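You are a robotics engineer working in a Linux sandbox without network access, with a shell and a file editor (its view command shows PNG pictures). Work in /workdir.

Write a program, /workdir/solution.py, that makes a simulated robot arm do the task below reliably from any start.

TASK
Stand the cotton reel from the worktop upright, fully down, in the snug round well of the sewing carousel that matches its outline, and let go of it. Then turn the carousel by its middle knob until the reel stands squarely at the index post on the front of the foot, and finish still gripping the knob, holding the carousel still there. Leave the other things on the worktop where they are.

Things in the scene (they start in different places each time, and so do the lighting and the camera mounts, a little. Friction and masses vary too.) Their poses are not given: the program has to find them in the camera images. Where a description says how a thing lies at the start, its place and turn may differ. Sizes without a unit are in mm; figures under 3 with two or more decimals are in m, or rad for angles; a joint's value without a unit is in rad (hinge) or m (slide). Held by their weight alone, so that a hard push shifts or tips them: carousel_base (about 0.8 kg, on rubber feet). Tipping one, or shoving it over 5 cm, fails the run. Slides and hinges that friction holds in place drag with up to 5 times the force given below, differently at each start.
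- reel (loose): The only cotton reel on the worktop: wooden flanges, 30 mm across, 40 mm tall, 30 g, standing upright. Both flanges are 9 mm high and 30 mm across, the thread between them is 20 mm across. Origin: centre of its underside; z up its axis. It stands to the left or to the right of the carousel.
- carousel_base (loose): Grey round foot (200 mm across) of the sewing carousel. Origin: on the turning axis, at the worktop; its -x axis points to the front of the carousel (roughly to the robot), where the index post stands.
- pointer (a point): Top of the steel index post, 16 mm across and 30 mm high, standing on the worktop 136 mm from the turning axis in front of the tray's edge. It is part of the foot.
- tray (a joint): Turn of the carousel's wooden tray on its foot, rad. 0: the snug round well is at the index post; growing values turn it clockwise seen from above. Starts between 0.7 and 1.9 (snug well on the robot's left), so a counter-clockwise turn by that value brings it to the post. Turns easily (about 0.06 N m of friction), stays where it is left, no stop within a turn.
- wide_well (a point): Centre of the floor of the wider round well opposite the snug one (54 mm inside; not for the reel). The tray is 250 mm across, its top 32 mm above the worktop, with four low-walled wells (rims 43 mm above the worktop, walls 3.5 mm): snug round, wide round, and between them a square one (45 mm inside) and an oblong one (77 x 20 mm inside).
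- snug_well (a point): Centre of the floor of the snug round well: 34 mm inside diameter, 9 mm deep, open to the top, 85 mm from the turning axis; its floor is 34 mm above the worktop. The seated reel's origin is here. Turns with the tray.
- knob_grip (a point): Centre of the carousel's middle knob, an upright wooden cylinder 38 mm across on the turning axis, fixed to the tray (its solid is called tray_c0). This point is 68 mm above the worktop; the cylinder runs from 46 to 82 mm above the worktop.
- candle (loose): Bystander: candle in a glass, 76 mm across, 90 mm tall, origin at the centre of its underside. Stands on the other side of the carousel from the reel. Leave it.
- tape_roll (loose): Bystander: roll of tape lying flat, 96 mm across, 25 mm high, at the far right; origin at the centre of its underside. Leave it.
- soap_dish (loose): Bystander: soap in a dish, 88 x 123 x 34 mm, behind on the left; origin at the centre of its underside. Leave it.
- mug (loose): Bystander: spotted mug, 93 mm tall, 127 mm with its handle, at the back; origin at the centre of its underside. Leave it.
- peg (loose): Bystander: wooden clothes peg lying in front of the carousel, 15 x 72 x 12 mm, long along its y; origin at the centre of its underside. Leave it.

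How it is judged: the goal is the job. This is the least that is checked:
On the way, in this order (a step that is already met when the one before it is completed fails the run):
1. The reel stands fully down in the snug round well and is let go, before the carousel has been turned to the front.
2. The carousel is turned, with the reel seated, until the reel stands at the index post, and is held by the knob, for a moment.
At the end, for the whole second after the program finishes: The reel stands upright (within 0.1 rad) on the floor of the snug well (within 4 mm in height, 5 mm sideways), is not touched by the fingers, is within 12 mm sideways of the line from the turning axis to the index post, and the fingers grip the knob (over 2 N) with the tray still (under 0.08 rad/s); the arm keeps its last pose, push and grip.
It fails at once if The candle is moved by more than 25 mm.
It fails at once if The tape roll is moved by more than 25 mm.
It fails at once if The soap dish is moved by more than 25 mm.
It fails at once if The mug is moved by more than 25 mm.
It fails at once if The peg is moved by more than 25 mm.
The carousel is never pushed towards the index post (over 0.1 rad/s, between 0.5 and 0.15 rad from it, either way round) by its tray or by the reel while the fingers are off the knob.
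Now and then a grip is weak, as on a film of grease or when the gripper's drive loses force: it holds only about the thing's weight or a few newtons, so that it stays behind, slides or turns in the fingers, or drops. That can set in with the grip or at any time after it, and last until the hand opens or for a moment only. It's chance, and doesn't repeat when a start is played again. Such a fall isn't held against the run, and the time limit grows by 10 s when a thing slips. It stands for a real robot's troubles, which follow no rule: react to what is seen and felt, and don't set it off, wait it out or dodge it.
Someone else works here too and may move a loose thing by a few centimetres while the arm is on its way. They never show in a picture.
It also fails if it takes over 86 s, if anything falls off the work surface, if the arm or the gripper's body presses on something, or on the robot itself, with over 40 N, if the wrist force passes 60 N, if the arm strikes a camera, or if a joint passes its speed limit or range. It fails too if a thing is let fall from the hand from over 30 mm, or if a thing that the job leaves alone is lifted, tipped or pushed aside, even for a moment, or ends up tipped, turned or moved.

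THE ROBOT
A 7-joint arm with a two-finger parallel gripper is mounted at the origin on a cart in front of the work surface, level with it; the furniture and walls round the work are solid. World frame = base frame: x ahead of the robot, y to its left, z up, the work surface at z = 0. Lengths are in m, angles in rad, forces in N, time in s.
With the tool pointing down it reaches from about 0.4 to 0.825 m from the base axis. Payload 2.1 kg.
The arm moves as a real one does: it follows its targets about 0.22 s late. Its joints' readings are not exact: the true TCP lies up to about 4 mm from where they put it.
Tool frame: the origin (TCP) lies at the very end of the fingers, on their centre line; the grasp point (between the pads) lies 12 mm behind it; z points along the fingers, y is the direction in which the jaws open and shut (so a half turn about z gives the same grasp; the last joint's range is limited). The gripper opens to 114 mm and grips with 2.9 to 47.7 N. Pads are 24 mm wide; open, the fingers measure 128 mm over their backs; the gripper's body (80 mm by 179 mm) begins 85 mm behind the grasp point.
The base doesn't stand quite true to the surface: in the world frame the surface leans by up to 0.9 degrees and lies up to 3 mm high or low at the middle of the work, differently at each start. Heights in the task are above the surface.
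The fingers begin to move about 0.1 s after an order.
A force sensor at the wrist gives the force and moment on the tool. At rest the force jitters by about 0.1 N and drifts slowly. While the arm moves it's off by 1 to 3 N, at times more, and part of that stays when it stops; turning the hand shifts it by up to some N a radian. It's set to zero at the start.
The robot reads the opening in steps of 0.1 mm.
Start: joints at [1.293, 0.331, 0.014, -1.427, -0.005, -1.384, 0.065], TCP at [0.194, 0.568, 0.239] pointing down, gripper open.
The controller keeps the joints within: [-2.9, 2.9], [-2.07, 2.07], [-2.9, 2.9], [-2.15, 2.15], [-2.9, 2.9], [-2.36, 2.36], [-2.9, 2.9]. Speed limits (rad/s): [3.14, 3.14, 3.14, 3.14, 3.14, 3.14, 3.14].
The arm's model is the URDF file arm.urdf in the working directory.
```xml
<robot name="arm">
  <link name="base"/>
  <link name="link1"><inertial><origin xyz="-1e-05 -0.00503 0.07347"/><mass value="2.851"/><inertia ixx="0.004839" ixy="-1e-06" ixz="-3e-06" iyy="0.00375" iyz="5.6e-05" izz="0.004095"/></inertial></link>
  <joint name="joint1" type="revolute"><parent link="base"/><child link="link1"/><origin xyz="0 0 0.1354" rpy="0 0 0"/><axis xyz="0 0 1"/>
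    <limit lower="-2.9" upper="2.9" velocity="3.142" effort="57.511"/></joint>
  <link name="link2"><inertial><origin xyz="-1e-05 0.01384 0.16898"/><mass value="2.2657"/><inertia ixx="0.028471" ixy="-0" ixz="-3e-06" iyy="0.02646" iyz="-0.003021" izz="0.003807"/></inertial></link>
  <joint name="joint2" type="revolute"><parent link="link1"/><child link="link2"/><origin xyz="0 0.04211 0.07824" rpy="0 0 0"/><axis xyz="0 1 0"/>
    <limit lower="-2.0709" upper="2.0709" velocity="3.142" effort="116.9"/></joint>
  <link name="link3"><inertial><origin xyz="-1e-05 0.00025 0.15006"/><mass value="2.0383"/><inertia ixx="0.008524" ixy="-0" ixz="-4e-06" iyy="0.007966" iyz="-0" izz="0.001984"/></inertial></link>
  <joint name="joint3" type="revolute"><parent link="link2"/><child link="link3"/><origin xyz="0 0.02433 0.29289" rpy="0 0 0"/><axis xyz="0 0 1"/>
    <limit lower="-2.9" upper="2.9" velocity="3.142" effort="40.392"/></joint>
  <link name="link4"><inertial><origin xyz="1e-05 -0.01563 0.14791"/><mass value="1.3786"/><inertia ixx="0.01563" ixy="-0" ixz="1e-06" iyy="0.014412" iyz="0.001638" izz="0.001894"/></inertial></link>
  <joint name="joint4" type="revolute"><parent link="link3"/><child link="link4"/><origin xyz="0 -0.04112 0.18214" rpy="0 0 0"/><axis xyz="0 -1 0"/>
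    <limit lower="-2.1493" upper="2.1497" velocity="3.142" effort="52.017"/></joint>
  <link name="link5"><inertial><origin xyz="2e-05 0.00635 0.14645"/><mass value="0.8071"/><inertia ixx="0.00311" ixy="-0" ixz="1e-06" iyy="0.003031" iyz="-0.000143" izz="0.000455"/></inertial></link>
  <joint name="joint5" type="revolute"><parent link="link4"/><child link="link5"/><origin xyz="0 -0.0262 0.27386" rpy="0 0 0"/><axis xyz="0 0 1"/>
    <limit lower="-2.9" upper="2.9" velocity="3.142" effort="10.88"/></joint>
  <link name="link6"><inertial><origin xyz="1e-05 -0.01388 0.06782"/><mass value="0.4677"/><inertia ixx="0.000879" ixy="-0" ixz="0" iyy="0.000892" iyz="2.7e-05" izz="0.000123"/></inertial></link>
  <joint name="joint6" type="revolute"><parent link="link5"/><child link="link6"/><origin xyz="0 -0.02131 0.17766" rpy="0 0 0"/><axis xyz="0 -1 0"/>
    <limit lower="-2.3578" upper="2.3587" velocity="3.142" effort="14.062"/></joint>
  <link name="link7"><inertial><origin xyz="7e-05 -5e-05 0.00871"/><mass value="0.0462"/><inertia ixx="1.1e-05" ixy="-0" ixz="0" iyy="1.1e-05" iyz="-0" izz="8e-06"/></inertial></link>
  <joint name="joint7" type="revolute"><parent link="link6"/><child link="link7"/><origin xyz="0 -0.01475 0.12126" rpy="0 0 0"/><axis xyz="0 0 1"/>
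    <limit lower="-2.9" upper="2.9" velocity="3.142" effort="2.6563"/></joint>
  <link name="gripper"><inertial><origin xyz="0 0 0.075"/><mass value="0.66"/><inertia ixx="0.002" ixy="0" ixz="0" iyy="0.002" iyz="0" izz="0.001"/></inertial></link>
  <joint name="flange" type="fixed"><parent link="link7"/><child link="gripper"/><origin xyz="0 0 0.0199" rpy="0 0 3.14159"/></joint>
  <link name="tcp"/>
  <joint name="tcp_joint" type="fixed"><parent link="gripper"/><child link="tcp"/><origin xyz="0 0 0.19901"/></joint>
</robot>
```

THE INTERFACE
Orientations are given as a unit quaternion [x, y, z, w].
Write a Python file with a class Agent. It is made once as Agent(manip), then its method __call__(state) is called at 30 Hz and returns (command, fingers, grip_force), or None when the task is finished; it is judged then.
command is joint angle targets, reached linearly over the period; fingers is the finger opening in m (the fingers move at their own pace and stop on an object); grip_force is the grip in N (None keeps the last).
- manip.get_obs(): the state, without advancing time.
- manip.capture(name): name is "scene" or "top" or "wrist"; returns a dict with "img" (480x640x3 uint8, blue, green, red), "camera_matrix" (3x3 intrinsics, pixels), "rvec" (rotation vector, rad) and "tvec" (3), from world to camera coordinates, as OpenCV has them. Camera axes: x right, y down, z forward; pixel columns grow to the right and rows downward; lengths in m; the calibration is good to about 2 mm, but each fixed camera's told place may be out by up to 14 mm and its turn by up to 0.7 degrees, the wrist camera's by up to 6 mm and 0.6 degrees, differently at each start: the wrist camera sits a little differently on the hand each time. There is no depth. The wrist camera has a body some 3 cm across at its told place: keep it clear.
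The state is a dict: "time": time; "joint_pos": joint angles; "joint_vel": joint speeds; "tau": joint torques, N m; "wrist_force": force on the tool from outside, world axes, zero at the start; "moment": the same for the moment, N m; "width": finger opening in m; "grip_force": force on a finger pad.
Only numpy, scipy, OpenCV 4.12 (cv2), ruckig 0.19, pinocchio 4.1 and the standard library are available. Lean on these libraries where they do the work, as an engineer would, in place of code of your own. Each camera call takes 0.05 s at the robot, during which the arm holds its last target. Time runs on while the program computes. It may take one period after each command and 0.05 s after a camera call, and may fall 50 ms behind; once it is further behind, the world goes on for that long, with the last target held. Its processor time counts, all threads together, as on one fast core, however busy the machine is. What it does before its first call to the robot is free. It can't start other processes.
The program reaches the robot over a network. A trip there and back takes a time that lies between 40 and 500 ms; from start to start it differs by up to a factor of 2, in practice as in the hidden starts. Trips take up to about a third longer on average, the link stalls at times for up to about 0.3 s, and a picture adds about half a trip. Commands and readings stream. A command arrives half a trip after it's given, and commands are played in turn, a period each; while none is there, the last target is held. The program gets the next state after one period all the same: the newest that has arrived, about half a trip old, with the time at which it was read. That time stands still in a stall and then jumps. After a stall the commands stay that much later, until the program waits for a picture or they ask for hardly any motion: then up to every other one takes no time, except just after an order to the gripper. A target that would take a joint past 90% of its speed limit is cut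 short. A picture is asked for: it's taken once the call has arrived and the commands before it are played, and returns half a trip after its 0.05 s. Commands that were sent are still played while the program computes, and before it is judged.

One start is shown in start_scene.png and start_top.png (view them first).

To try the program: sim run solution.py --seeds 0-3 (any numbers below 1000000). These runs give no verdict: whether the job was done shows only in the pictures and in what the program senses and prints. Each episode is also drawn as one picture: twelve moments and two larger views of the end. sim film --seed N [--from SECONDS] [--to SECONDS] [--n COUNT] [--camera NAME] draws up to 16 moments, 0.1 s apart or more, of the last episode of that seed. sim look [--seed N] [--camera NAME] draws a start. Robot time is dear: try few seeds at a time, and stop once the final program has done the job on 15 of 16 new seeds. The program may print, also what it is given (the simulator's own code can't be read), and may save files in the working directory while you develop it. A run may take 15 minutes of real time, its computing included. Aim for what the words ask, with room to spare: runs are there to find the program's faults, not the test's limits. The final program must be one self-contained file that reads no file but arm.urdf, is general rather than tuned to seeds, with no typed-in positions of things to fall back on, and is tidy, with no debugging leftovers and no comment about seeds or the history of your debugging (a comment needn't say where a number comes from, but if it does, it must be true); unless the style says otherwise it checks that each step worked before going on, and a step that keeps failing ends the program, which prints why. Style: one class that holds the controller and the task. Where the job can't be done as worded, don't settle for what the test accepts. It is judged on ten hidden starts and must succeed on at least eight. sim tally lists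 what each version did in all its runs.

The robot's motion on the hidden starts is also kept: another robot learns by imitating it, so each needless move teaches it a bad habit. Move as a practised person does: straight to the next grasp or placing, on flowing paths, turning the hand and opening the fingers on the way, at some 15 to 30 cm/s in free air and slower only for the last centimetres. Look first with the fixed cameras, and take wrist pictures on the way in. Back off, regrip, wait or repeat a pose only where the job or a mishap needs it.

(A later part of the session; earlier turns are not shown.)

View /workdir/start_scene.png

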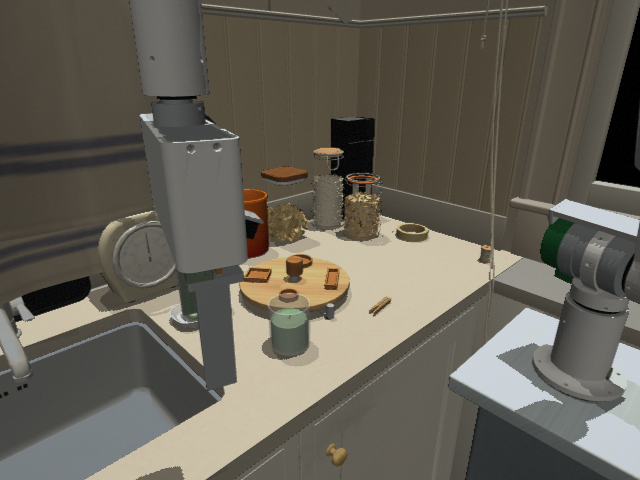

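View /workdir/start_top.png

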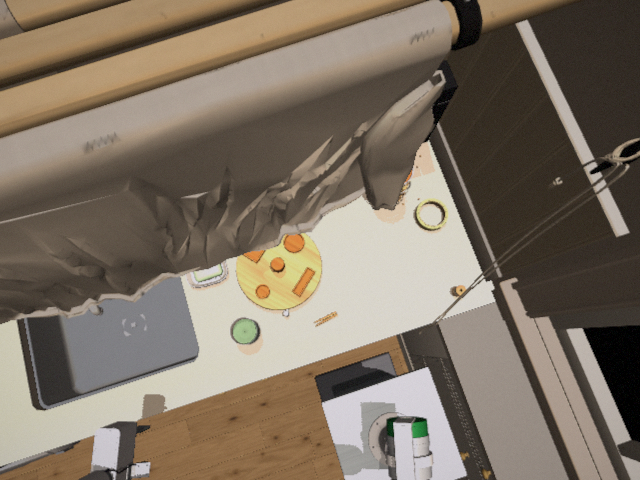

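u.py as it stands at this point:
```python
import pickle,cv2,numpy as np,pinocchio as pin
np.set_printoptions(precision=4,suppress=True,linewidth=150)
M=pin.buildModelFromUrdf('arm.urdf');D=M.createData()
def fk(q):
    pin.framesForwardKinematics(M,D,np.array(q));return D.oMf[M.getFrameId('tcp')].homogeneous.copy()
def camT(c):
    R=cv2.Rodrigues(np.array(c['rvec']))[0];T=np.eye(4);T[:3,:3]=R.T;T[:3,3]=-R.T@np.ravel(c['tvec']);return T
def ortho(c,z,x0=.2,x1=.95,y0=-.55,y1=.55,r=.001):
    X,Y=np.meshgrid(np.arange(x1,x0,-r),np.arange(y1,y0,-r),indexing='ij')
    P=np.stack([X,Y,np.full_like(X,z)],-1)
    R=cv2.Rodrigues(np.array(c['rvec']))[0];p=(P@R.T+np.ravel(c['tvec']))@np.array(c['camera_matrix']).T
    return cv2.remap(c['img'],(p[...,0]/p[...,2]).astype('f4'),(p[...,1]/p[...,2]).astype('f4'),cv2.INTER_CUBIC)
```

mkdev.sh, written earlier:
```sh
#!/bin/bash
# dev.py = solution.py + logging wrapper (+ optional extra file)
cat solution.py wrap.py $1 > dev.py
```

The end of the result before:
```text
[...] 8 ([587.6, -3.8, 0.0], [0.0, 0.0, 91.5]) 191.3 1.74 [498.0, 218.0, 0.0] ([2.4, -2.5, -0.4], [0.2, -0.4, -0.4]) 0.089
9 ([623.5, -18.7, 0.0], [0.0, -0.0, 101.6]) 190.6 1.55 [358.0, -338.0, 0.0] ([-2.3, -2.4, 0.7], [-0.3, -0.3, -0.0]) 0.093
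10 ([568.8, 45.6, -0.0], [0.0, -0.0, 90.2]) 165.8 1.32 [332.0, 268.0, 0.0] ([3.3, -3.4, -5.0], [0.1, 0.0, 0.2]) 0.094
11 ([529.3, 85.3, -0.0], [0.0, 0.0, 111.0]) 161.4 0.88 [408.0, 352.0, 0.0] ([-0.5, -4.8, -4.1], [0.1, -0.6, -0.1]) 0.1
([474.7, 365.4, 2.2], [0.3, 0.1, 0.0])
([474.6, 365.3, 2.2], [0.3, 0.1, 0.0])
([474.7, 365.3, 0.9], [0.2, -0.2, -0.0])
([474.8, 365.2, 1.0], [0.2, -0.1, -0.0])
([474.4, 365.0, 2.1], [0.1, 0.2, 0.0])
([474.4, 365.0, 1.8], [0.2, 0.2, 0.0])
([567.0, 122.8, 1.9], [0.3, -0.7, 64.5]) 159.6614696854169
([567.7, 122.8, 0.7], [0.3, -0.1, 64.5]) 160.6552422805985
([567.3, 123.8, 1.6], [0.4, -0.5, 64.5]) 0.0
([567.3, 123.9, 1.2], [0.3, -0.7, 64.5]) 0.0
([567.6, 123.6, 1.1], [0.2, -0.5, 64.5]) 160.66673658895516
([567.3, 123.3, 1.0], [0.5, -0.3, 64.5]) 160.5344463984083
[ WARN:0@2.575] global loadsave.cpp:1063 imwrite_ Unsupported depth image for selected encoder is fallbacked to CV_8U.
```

```bash
cd /workdir; ./mkdev.sh; sim run dev.py --seeds 0-1
```

```text
seed 0: ran (19.17 s, 0.06 s of it while the program computed)
  peaks (forces smoothed over 0.04 s; joint_speed as a share of its limit): {'wrist_N': 12.36, 'joint_speed': 0.27}
  printed:
        find_tray ([575.6, 120.2, 0.0], [0.0, -0.0, 64.0])
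        find_post 160.2
        find_reel ([484.0, 364.0, 0.0], [0.0, -0.0, 0.0])
        clear_yaw 71
      t=0.00 cpu 115ms
        find_reel ([474.7, 365.3, 2.2], [0.3, 0.0, 0.0])
        clear_yaw 71
      t=2.68 cpu 28ms
        clear_yaw 30
        find_held_reel ([-0.1, -0.3, 22.4], [-179.8, 0.3, 0.0])
        find_tray ([567.4, 123.6, 1.4], [0.4, -0.5, 64.6])
        find_post None
      t=6.71 cpu 47ms
        find_tray ([567.6, 123.4, 1.0], [0.3, -0.5, 64.6])
        find_post None
        reel_seated True
      t=10.41 cpu 26ms
        find_tray ([567.3, 123.4, 1.1], [-0.5, -0.3, 157.0])
        find_post 160.5
        reel_seated True
      t=15.01 cpu 35ms
        find_tray ([567.2, 123.3, 1.0], [-0.5, -0.3, 161.3])
        find_post 160.5
        reel_seated True
    Done: the reel is 1.1 mm off the post's line.
      t=17.28 cpu 44ms
    log 53626 end 17.2833 grip 35.0 F [-1.7  0.1 -0.5]
seed 1: ran (20.67 s, 0.14 s of it while the program computed)
  peaks (forces smoothed over 0.04 s; joint_speed as a share of its limit): {'wrist_N': 11.0, 'joint_speed': 0.23}
  printed:
        find_tray ([555.5, 7.2, -0.0], [-0.0, -0.0, 136.5])
        find_post 197.6
        find_reel ([520.0, -330.0, 0.0], [0.0, -0.0, 0.0])
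        clear_yaw 88
      t=0.00 cpu 115ms
        find_reel ([532.8, -351.2, -4.0], [0.5, 0.6, 0.0])
        clear_yaw 88
      t=4.78 cpu 30ms
        clear_yaw 88
        find_held_reel ([0.1, -0.6, 21.9], [-179.7, 0.3, 0.0])
        find_tray ([565.7, -8.7, -1.1], [0.6, -1.0, 136.5])
        find_post None
      t=9.38 cpu 43ms
        find_tray ([566.1, -8.7, -2.1], [0.4, -0.8, 136.4])
        find_post 198.2
        reel_seated True
      t=13.14 cpu 56ms
        find_tray ([565.7, -9.0, -2.1], [-0.4, -0.8, -165.0])
        find_post 198.1
        reel_seated True
      t=16.75 cpu 52ms
        find_tray ([565.6, -9.1, -2.2], [-0.5, -0.9, -160.7])
        find_post 198.1
        reel_seated True
    Done: the reel is 1.9 mm off the post's line.
      t=18.78 cpu 100ms
    log 48547 end 18.7833 grip 35.0 F [-0.1  1.8 -2.8]
seed 0 drawn, picture: /workdir/pics/film_15_0.png
seed 1 drawn, picture: /workdir/pics/film_15_1.png
2 run
```

View /workdir/pics/film_15_1.png

```bash
cd /workdir; cat > show.py <<'E'
from u import *
import sys
O=[]
for k in sys.argv[1:]:
    log,P=pickle.load(open(f'data/run_{k}.pkl','rb'))
    I=[p[1]['img'] for p in P[2:]]
    while len(I)%4: I.append(0*I[0])
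    O+=[np.hstack(I[j:j+4]) for j in range(0,len(I),4)]
cv2.imwrite('m.png',cv2.resize((255*(np.vstack(O)/255)**.75).astype('u1'),None,fx=.8,fy=.8))
E
cat > tr.py <<'E'
from u import *
import sys
log,P=pickle.load(open(f'data/run_{sys.argv[1]}.pkl','rb'))
for st,q,p,o in log[::int(sys.argv[4])]:
    if float(sys.argv[2])<=st['time']<=float(sys.argv[3]):
        T=fk(st['joint_pos']);print(f"{st['time']:.2f}",(p[:3]*1000).round(1),round(np.degrees(p[3]),1),(T[:3,3]*1000).round(1),round(np.degrees(np.arctan2(T[1,0],T[0,0])),1),st['wrist_force'].round(1),st['moment'][2].round(2),o,round(st['width']*1000,1),round(st['grip_force'],1))
E
python3 show.py 53626 48547; python3 tr.py 53626 2.3 18 4
```

View /workdir/m.png

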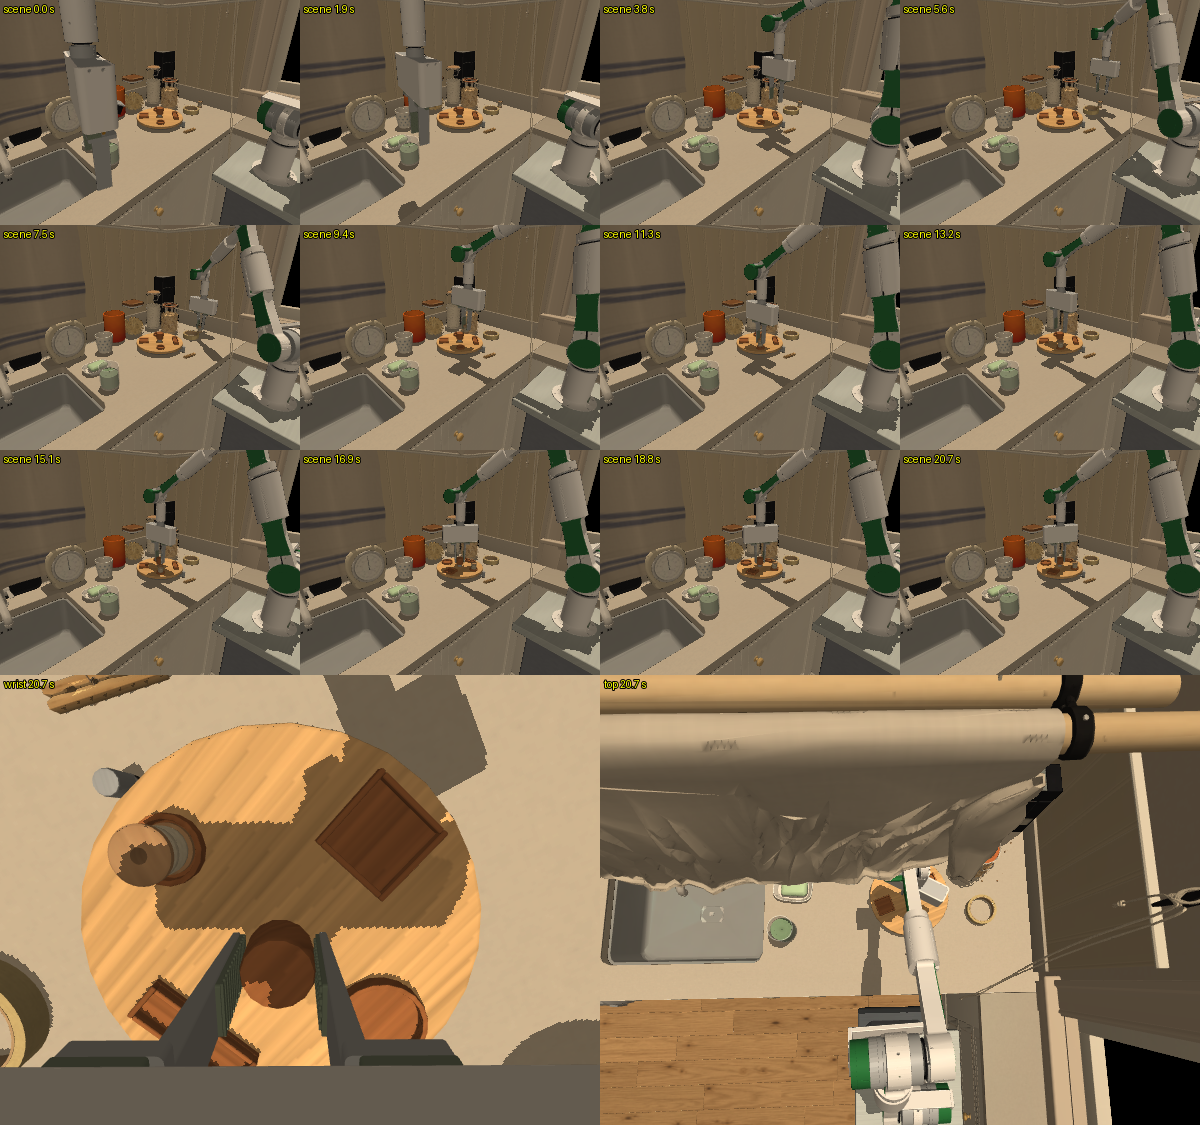

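```text
2.32 [472.  372.5 105.7] 71.2 [366.4 449.4 159.7] 71.5 [-0.4  0.9  0.9] -0.0 0.056 56.0 0.0
2.46 [482.1 365.4 100.9] 71.2 [396.7 428.1 145.5] 71.5 [-0.2  0.2 -0.4] -0.01 0.056 56.0 0.0
2.58 [484. 364. 100.] 71.2 [421.6 410.6 133.9] 71.5 [-0.3  0.1  0.3] -0.0 0.056 56.0 0.0
3.20 [483.8 364.   99.2] 71.2 [482.9 364.5 100.9] 71.3 [-0.1 -0.1 -0.1] -0.0 0.056 56.0 0.0
3.33 [481.2 364.4  90.5] 71.2 [483.3 364.6 100.3] 71.3 [ 0.  -0.1 -0.1] 0.0 0.056 56.0 0.0
3.45 [477.  365.   72.5] 71.2 [483.1 365.  100.1] 71.4 [-0.1  0.   0. ] -0.02 0.056 56.0 0.0
3.61 [474.9 365.3  55. ] 71.2 [483.4 366.3  99.9] 71.5 [-0.3  0.2 -0.4] 0.01 0.056 56.0 0.0
3.74 [474.7 365.3  45.3] 71.2 [483.7 366.5  95.6] 71.3 [-0.1 -0.1  0.3] -0.01 0.056 56.0 0.0
3.87 [474.7 365.3  37.3] 71.2 [480.3 365.9  82.8] 71.3 [ 0.2  0.2 -0.1] -0.0 0.056 56.0 0.0
4.00 [474.7 365.3  29.3] 71.2 [477.  365.5  66.5] 71.3 [-0.6  0.4 -0.3] -0.0 0.056 56.0 0.0
4.13 [474.7 365.3  23.6] 71.2 [475.4 365.4  53.9] 71.3 [ 0.  -0.9 -0.1] -0.01 0.056 56.0 0.0
4.27 [474.7 365.3  23.2] 71.2 [475.  365.4  44.7] 71.3 [ 0.1 -0.2  0.1] 0.02 0.0 56.0 0.0
4.41 [474.7 365.3  23.2] 71.2 [474.9 365.4  35.9] 71.2 [-0.3  0.5  0. ] 0.0 0.0 56.0 0.0
4.51 [474.7 365.3  23.2] 71.2 [474.8 365.3  30.2] 71.2 [ 0.1 -0.  -0.3] 0.0 0.0 56.0 0.0
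4.67 [474.7 365.3  23.2] 71.2 [474.7 365.3  25. ] 71.2 [-0.1 -0.  -0.3] -0.01 0.0 54.5 0.0
4.79 [474.7 365.3  23.2] 71.2 [474.8 365.3  24. ] 71.2 [-0.1 -0.  -0.1] -0.0 0.0 41.4 0.0
4.91 [474.7 365.3  23.5] 71.2 [474.8 365.4  23.6] 71.3 [0.1 0.  0.2] -0.0 0.0 27.9 12.0
5.08 [474.7 365.3  29.7] 71.2 [474.8 365.4  23.6] 71.3 [-0.1 -0.   0.8] 0.01 0.0 27.8 12.0
5.21 [474.7 365.3  48.1] 71.2 [474.8 365.4  23.6] 71.2 [-0.1  0.   1.2] -0.01 0.0 27.8 12.0
5.34 [474.7 365.3  78.6] 71.2 [474.8 365.4  23.6] 71.3 [-0.1 -0.   1.6] 0.01 0.0 27.8 12.0
5.47 [481.3 357.3 112.5] 69.3 [473.9 364.7  23.7] 71.3 [ 0.4  0.4 -0.6] -0.01 0.0 27.8 12.0
5.59 [499.4 335.2 124.9] 63.8 [470.4 361.9  30.2] 71.2 [-0.8  0.3 -0.9] -0.01 0.0 27.8 12.0
5.74 [519.  311.2 125. ] 57.9 [473.6 364.4  55.4] 71.2 [ 0.2 -0.3 -0.1] -0.0 0.0 27.8 12.0
5.84 [538.7 287.1 125. ] 51.9 [475.3 364.   77.6] 70.8 [ 0.2 -0.3 -0.7] -0.01 0.0 27.8 12.0
5.99 [558.4 263.1 125. ] 46.0 [485.5 354.1 106.6] 67.9 [0.6 1.1 0.5] -0.01 0.0 27.8 12.0
6.13 [578.1 239.1 125. ] 40.1 [503.3 331.5 118.8] 62.6 [-0.3  0.  -0.5] 0.0 0.0 27.8 12.0
6.28 [595.7 217.6 125. ] 34.8 [523.9 306.4 125.1] 56.5 [-0.4 -0.2 -0.1] -0.0 0.0 27.8 12.0
6.39 [607.3 203.4 125. ] 31.3 [540.9 285.6 126.3] 51.3 [ 0.5 -0.3 -0.5] -0.01 0.0 27.8 12.0
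6.54 [612.3 197.2 125. ] 29.7 [562.9 258.6 126.7] 44.5 [ 0.1 -1.  -0.3] -0.01 0.0 27.8 12.0
6.67 [612.9 196.6 125. ] 29.6 [581.7 235.3 126.8] 38.7 [ 1.3 -0.7 -0. ] -0.02 0.0 27.8 12.0
7.23 [612.3 196.8 123.1] 29.6 [612.2 197.3 125.2] 29.7 [ 1.3 -0.4 -0.4] -0.01 0.0 27.8 12.0
7.38 [609.2 197.9 111.7] 29.6 [612.3 197.9 125.1] 29.7 [ 1.5 -0.7 -0.4] -0.03 0.0 27.8 12.0
7.52 [605.5 199.2  93.8] 29.6 [612.1 199.1 124.9] 29.8 [ 1.3 -0.5 -0.4] -0.0 0.0 27.8 12.0
7.65 [604.4 199.6  80.5] 29.6 [613.  198.1 124.7] 29.7 [ 1.1 -0.8 -0.3] -0.02 0.0 27.8 12.0
7.78 [604.3 199.6  75. ] 29.6 [612.6 198.3 119.4] 29.6 [ 1.4 -0.4 -0.1] -0.01 0.0 27.8 12.0
7.90 [604.3 199.6  70.3] 29.6 [609.5 198.8 107.6] 29.6 [ 1.2 -0.1  0.1] -0.01 0.0 27.8 12.0
8.05 [604.3 199.6  65.6] 29.6 [606.  199.4  90.7] 29.6 [ 1.1 -0.3 -1. ] -0.01 0.0 27.8 12.0
8.15 [604.3 199.6  61. ] 29.6 [605.  199.5  82.8] 29.6 [ 0.8 -0.9 -0.5] -0.02 0.0 27.8 12.0
8.28 [604.3 199.6  58.6] 29.6 [604.7 199.5  75.9] 29.6 [ 1.3 -0.7 -0.5] 0.0 0.0 27.8 12.0
8.44 [604.3 199.6  58.6] 29.6 [604.5 199.6  69.7] 29.6 [ 0.9 -0.8 -0.3] -0.02 0.0 27.8 12.0
8.57 [604.3 199.6  58.6] 29.6 [604.4 199.6  64.8] 29.6 [ 1.3 -0.8 -0.6] -0.02 0.0 27.8 12.0
8.72 [604.3 199.6  58.6] 29.6 [604.3 199.6  60.8] 29.6 [ 1.3 -0.8 -0.2] -0.02 0.0 27.8 12.0
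8.84 [604.3 199.6  58.6] 29.6 [604.3 199.6  59.4] 29.6 [ 1.2 -0.6 -0.4] 0.0 0.06 27.8 12.0
8.97 [604.3 199.6  58.6] 29.6 [604.4 199.7  58.9] 29.6 [ 1.2 -0.9 -0.3] -0.02 0.06 27.8 12.0
9.10 [604.3 199.6  58.6] 29.6 [604.4 199.7  58.7] 29.6 [ 1.1 -0.6 -0.3] -0.0 0.06 27.8 12.0
9.24 [604.3 199.6  58.6] 29.6 [604.4 199.6  58.7] 29.6 [ 1.1 -0.7  0.1] 0.01 0.06 33.3 0.0
9.38 [604.3 199.6  62.4] 29.6 [604.4 199.6  58.7] 29.6 [ 1.2 -0.7  0.1] -0.01 0.06 50.2 0.0
9.45 [604.3 199.6  77.2] 29.6 [604.4 199.6  58.7] 29.6 [ 1.2 -0.7  0. ] -0.01 0.06 57.7 0.0
9.65 [602.8 196.6  96.5] 29.6 [604.4 199.6  58.7] 29.6 [ 1.2 -0.9  0.1] 0.0 0.06 60.0 0.0
9.78 [595.7 181.6 106.1] 29.6 [604.  199.6  58.7] 29.6 [ 1.3 -0.8 -0. ] -0.01 0.06 60.0 0.0
9.87 [587.1 163.5 106.4] 29.6 [602.  198.8  59.1] 29.6 [ 1.1 -0.7 -0.7] -0.0 0.06 60.0 0.0
10.03 [578.5 145.4 106.4] 29.6 [602.3 198.6  74.7] 29.6 [ 1.5  0.4 -0.9] 0.0 0.06 60.0 0.0
10.18 [570.9 129.5 106.4] 29.6 [601.  193.5  94.5] 29.7 [0.9 0.  0.1] -0.03 0.06 60.0 0.0
10.29 [567.8 122.8 106.4] 29.6 [598.  184.3 103.4] 29.8 [ 1.2 -0.7  0.5] -0.01 0.06 60.0 0.0
10.41 [567.6 122.4 106.4] 29.6 [590.3 168.6 105.8] 29.7 [ 0.7 -0.3  0.3] -0.01 0.06 60.0 0.0
11.04 [567.6 122.5 102.6] 29.6 [567.5 121.8 106.4] 29.5 [ 1.3 -0.8 -0. ] -0.01 0.06 60.0 0.0
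11.17 [567.6 122.8  90. ] 29.6 [567.2 123.1 106.4] 29.6 [ 0.8 -0.7 -0.2] -0.01 0.06 60.0 0.0
11.29 [567.6 122.8  77.9] 29.6 [567.2 124.2 106.3] 29.8 [ 0.9 -0.7 -0.2] -0.01 0.06 60.0 0.0
11.43 [567.6 122.9  69.8] 29.6 [568.  123.4 105.6] 29.7 [ 1.3 -1.  -0.2] 0.01 0.06 60.0 0.0
11.57 [567.6 122.9  61.8] 29.6 [568.5 123.1  99.9] 29.6 [ 1.3 -0.7  0.4] -0.03 0.06 60.0 0.0
11.68 [567.6 122.9  57.2] 29.6 [568.1 123.   90.4] 29.6 [ 1.3 -1.2  0.6] 0.01 0.06 60.0 0.0
11.83 [567.6 122.9  57. ] 29.6 [567.8 122.9  78.2] 29.6 [ 1.  -0.9 -0.1] -0.02 0.0 60.0 0.0
11.97 [567.6 122.9  57. ] 29.6 [567.8 122.8  68.6] 29.6 [ 1.4 -1.1 -0.2] -0.01 0.0 60.0 0.0
12.07 [567.6 122.9  57. ] 29.6 [567.6 122.8  63. ] 29.6 [ 1.4 -0.5 -0.2] -0.01 0.0 60.0 0.0
12.23 [567.6 122.9  57. ] 29.6 [567.6 122.8  58.6] 29.6 [ 1.2 -0.5  0. ] -0.02 0.0 56.3 0.0
12.37 [567.6 122.9  57. ] 29.6 [567.7 122.9  57.6] 29.6 [ 1.2 -0.5  0. ] -0.03 0.0 39.9 0.0
12.51 [567.6 122.9  57. ] 30.2 [567.7 122.9  57.5] 29.6 [ 1.1 -0.4  1.1] -0.01 0.0 37.4 35.0
12.64 [567.6 122.9  57. ] 33.6 [567.7 122.9  57.5] 29.6 [ 1.1 -0.6  1.7] -0.0 0.0 37.4 35.0
12.78 [567.6 122.9  57. ] 39.2 [567.7 122.9  57.5] 29.6 [ 0.9 -0.5  2. ] -0.01 0.0 37.4 35.0
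12.88 [567.6 122.9  57. ] 44.9 [567.7 122.9  57.5] 29.6 [ 0.7 -0.4  3.7] -0.01 0.0 37.4 35.0
13.04 [567.6 122.9  57. ] 50.6 [567.7 122.9  57.4] 31.2 [-0.9 -0.4 10.1] -0.32 0.0 37.4 35.0
13.15 [567.6 122.9  57. ] 56.4 [567.7 122.9  57.4] 34.3 [-1.9 -0.5 11.9] -0.31 0.0 37.4 35.0
13.30 [567.6 122.9  57. ] 62.1 [567.7 122.9  57.4] 39.8 [-2.  -0.4 11.5] -0.3 0.0 37.4 35.0
13.44 [567.6 122.9  57. ] 67.8 [567.7 122.9  57.4] 45.7 [-2.7  0.4 12.1] -0.31 0.0 37.4 35.0
13.55 [567.6 122.9  57. ] 73.5 [567.7 122.9  57.4] 50.3 [-2.5  0.3 11.8] -0.31 0.0 37.4 35.0
13.69 [567.6 122.9  57. ] 79.3 [567.7 122.9  57.4] 56.3 [-2.4  0.4 11.8] -0.3 0.0 37.4 35.0
13.82 [567.6 122.9  57. ] 85.0 [567.7 122.9  57.4] 62.0 [-3.1  0.  11.7] -0.28 0.0 37.4 35.0
13.97 [567.6 122.9  57. ] 90.7 [567.7 122.9  57.4] 68.1 [-3.3  0.2 12.3] -0.32 0.0 37.4 35.0
14.10 [567.6 122.9  57. ] 96.5 [567.7 122.9  57.4] 73.9 [-3.2  0.5 12.3] -0.3 0.0 37.4 35.0
14.22 [567.6 122.9  57. ] 102.2 [567.7 122.9  57.4] 79.2 [-3.   0.6 11.6] -0.31 0.0 37.4 35.0
14.35 [567.6 122.9  57. ] 107.9 [567.7 122.9  57.4] 84.6 [-3.1  0.3 11.7] -0.3 0.0 37.4 35.0
14.50 [567.6 122.9  57. ] 113.7 [567.7 122.9  57.4] 91.1 [-3.3  0.7 12. ] -0.29 0.0 37.4 35.0
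14.63 [567.6 122.9  57. ] 119.4 [567.7 122.9  57.4] 96.8 [-3.5 -0.  11.5] -0.32 0.0 37.4 35.0
14.78 [567.6 122.9  57. ] 123.9 [567.7 122.9  57.4] 102.9 [-3.5  0.1 12.2] -0.3 0.0 37.4 35.0
14.90 [567.6 122.9  57. ] 125.2 [567.7 122.9  57.4] 108.2 [-4.2 -0.1 11.5] -0.3 0.0 37.4 35.0
15.43 [567.6 122.9  57. ] 125.2 [567.7 122.9  57.5] 124.1 [-1.6  0.5  8.3] -0.29 0.06 37.4 35.0
15.58 [567.6 122.9  57. ] 125.2 [567.7 122.9  57.5] 124.7 [-0.8  0.5  7.2] -0.29 0.06 37.4 35.0
15.72 [567.6 122.9  57. ] 125.2 [567.7 122.9  57.5] 124.8 [-0.6  0.6  7. ] -0.28 0.06 37.4 35.0
15.86 [567.6 122.9  57. ] 125.2 [567.7 122.7  56.3] 125.5 [-1.8 -0.5 -0.3] 0.0 0.06 43.8 0.0
15.99 [567.5 122.8  57. ] 124.3 [567.2 122.4  56.1] 125.2 [-1.9 -0.3  0.1] 0.0 0.06 58.0 0.0
16.12 [567.4 122.8  57.1] 122.8 [567.  122.5  56.1] 125.2 [-1.7 -0.3 -0.1] -0.01 0.06 59.9 0.0
16.24 [567.4 122.8  57.1] 122.7 [566.7 122.5  56.1] 125.2 [-1.8 -0.4  0.1] -0.01 0.0 60.0 0.0
16.40 [567.4 122.8  57.1] 122.7 [565.5 122.4  55.9] 124.7 [-2.5 -0.7  0.1] -0.0 0.0 60.0 0.0
16.52 [567.4 122.8  57.1] 122.7 [566.3 122.6  56.4] 123.7 [-1.8 -0.1  0.2] 0.01 0.0 60.0 0.0
16.65 [567.4 122.8  57.1] 122.7 [566.8 122.8  56.7] 123.1 [-1.8 -0.3  0. ] -0.01 0.0 59.5 0.0
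16.80 [567.4 122.8  57.1] 122.7 [567.1 122.9  56.9] 122.8 [-1.7 -0.3  0. ] 0.0 0.0 43.2 0.0
16.93 [567.4 122.8  57.1] 122.9 [567.6 123.1  57. ] 122.7 [-1.6 -0.2 -0.1] -0.0 0.0 37.4 35.0
17.02 [567.4 122.8  57.1] 124.7 [567.6 123.1  56.9] 122.7 [-1.7 -0.2 -0.3] 0.01 0.0 37.4 35.0
17.19 [567.4 122.8  57.1] 126.1 [567.6 123.1  56.9] 122.7 [-1.7 -0.1 -0.3] -0.01 0.0 37.4 35.0
```

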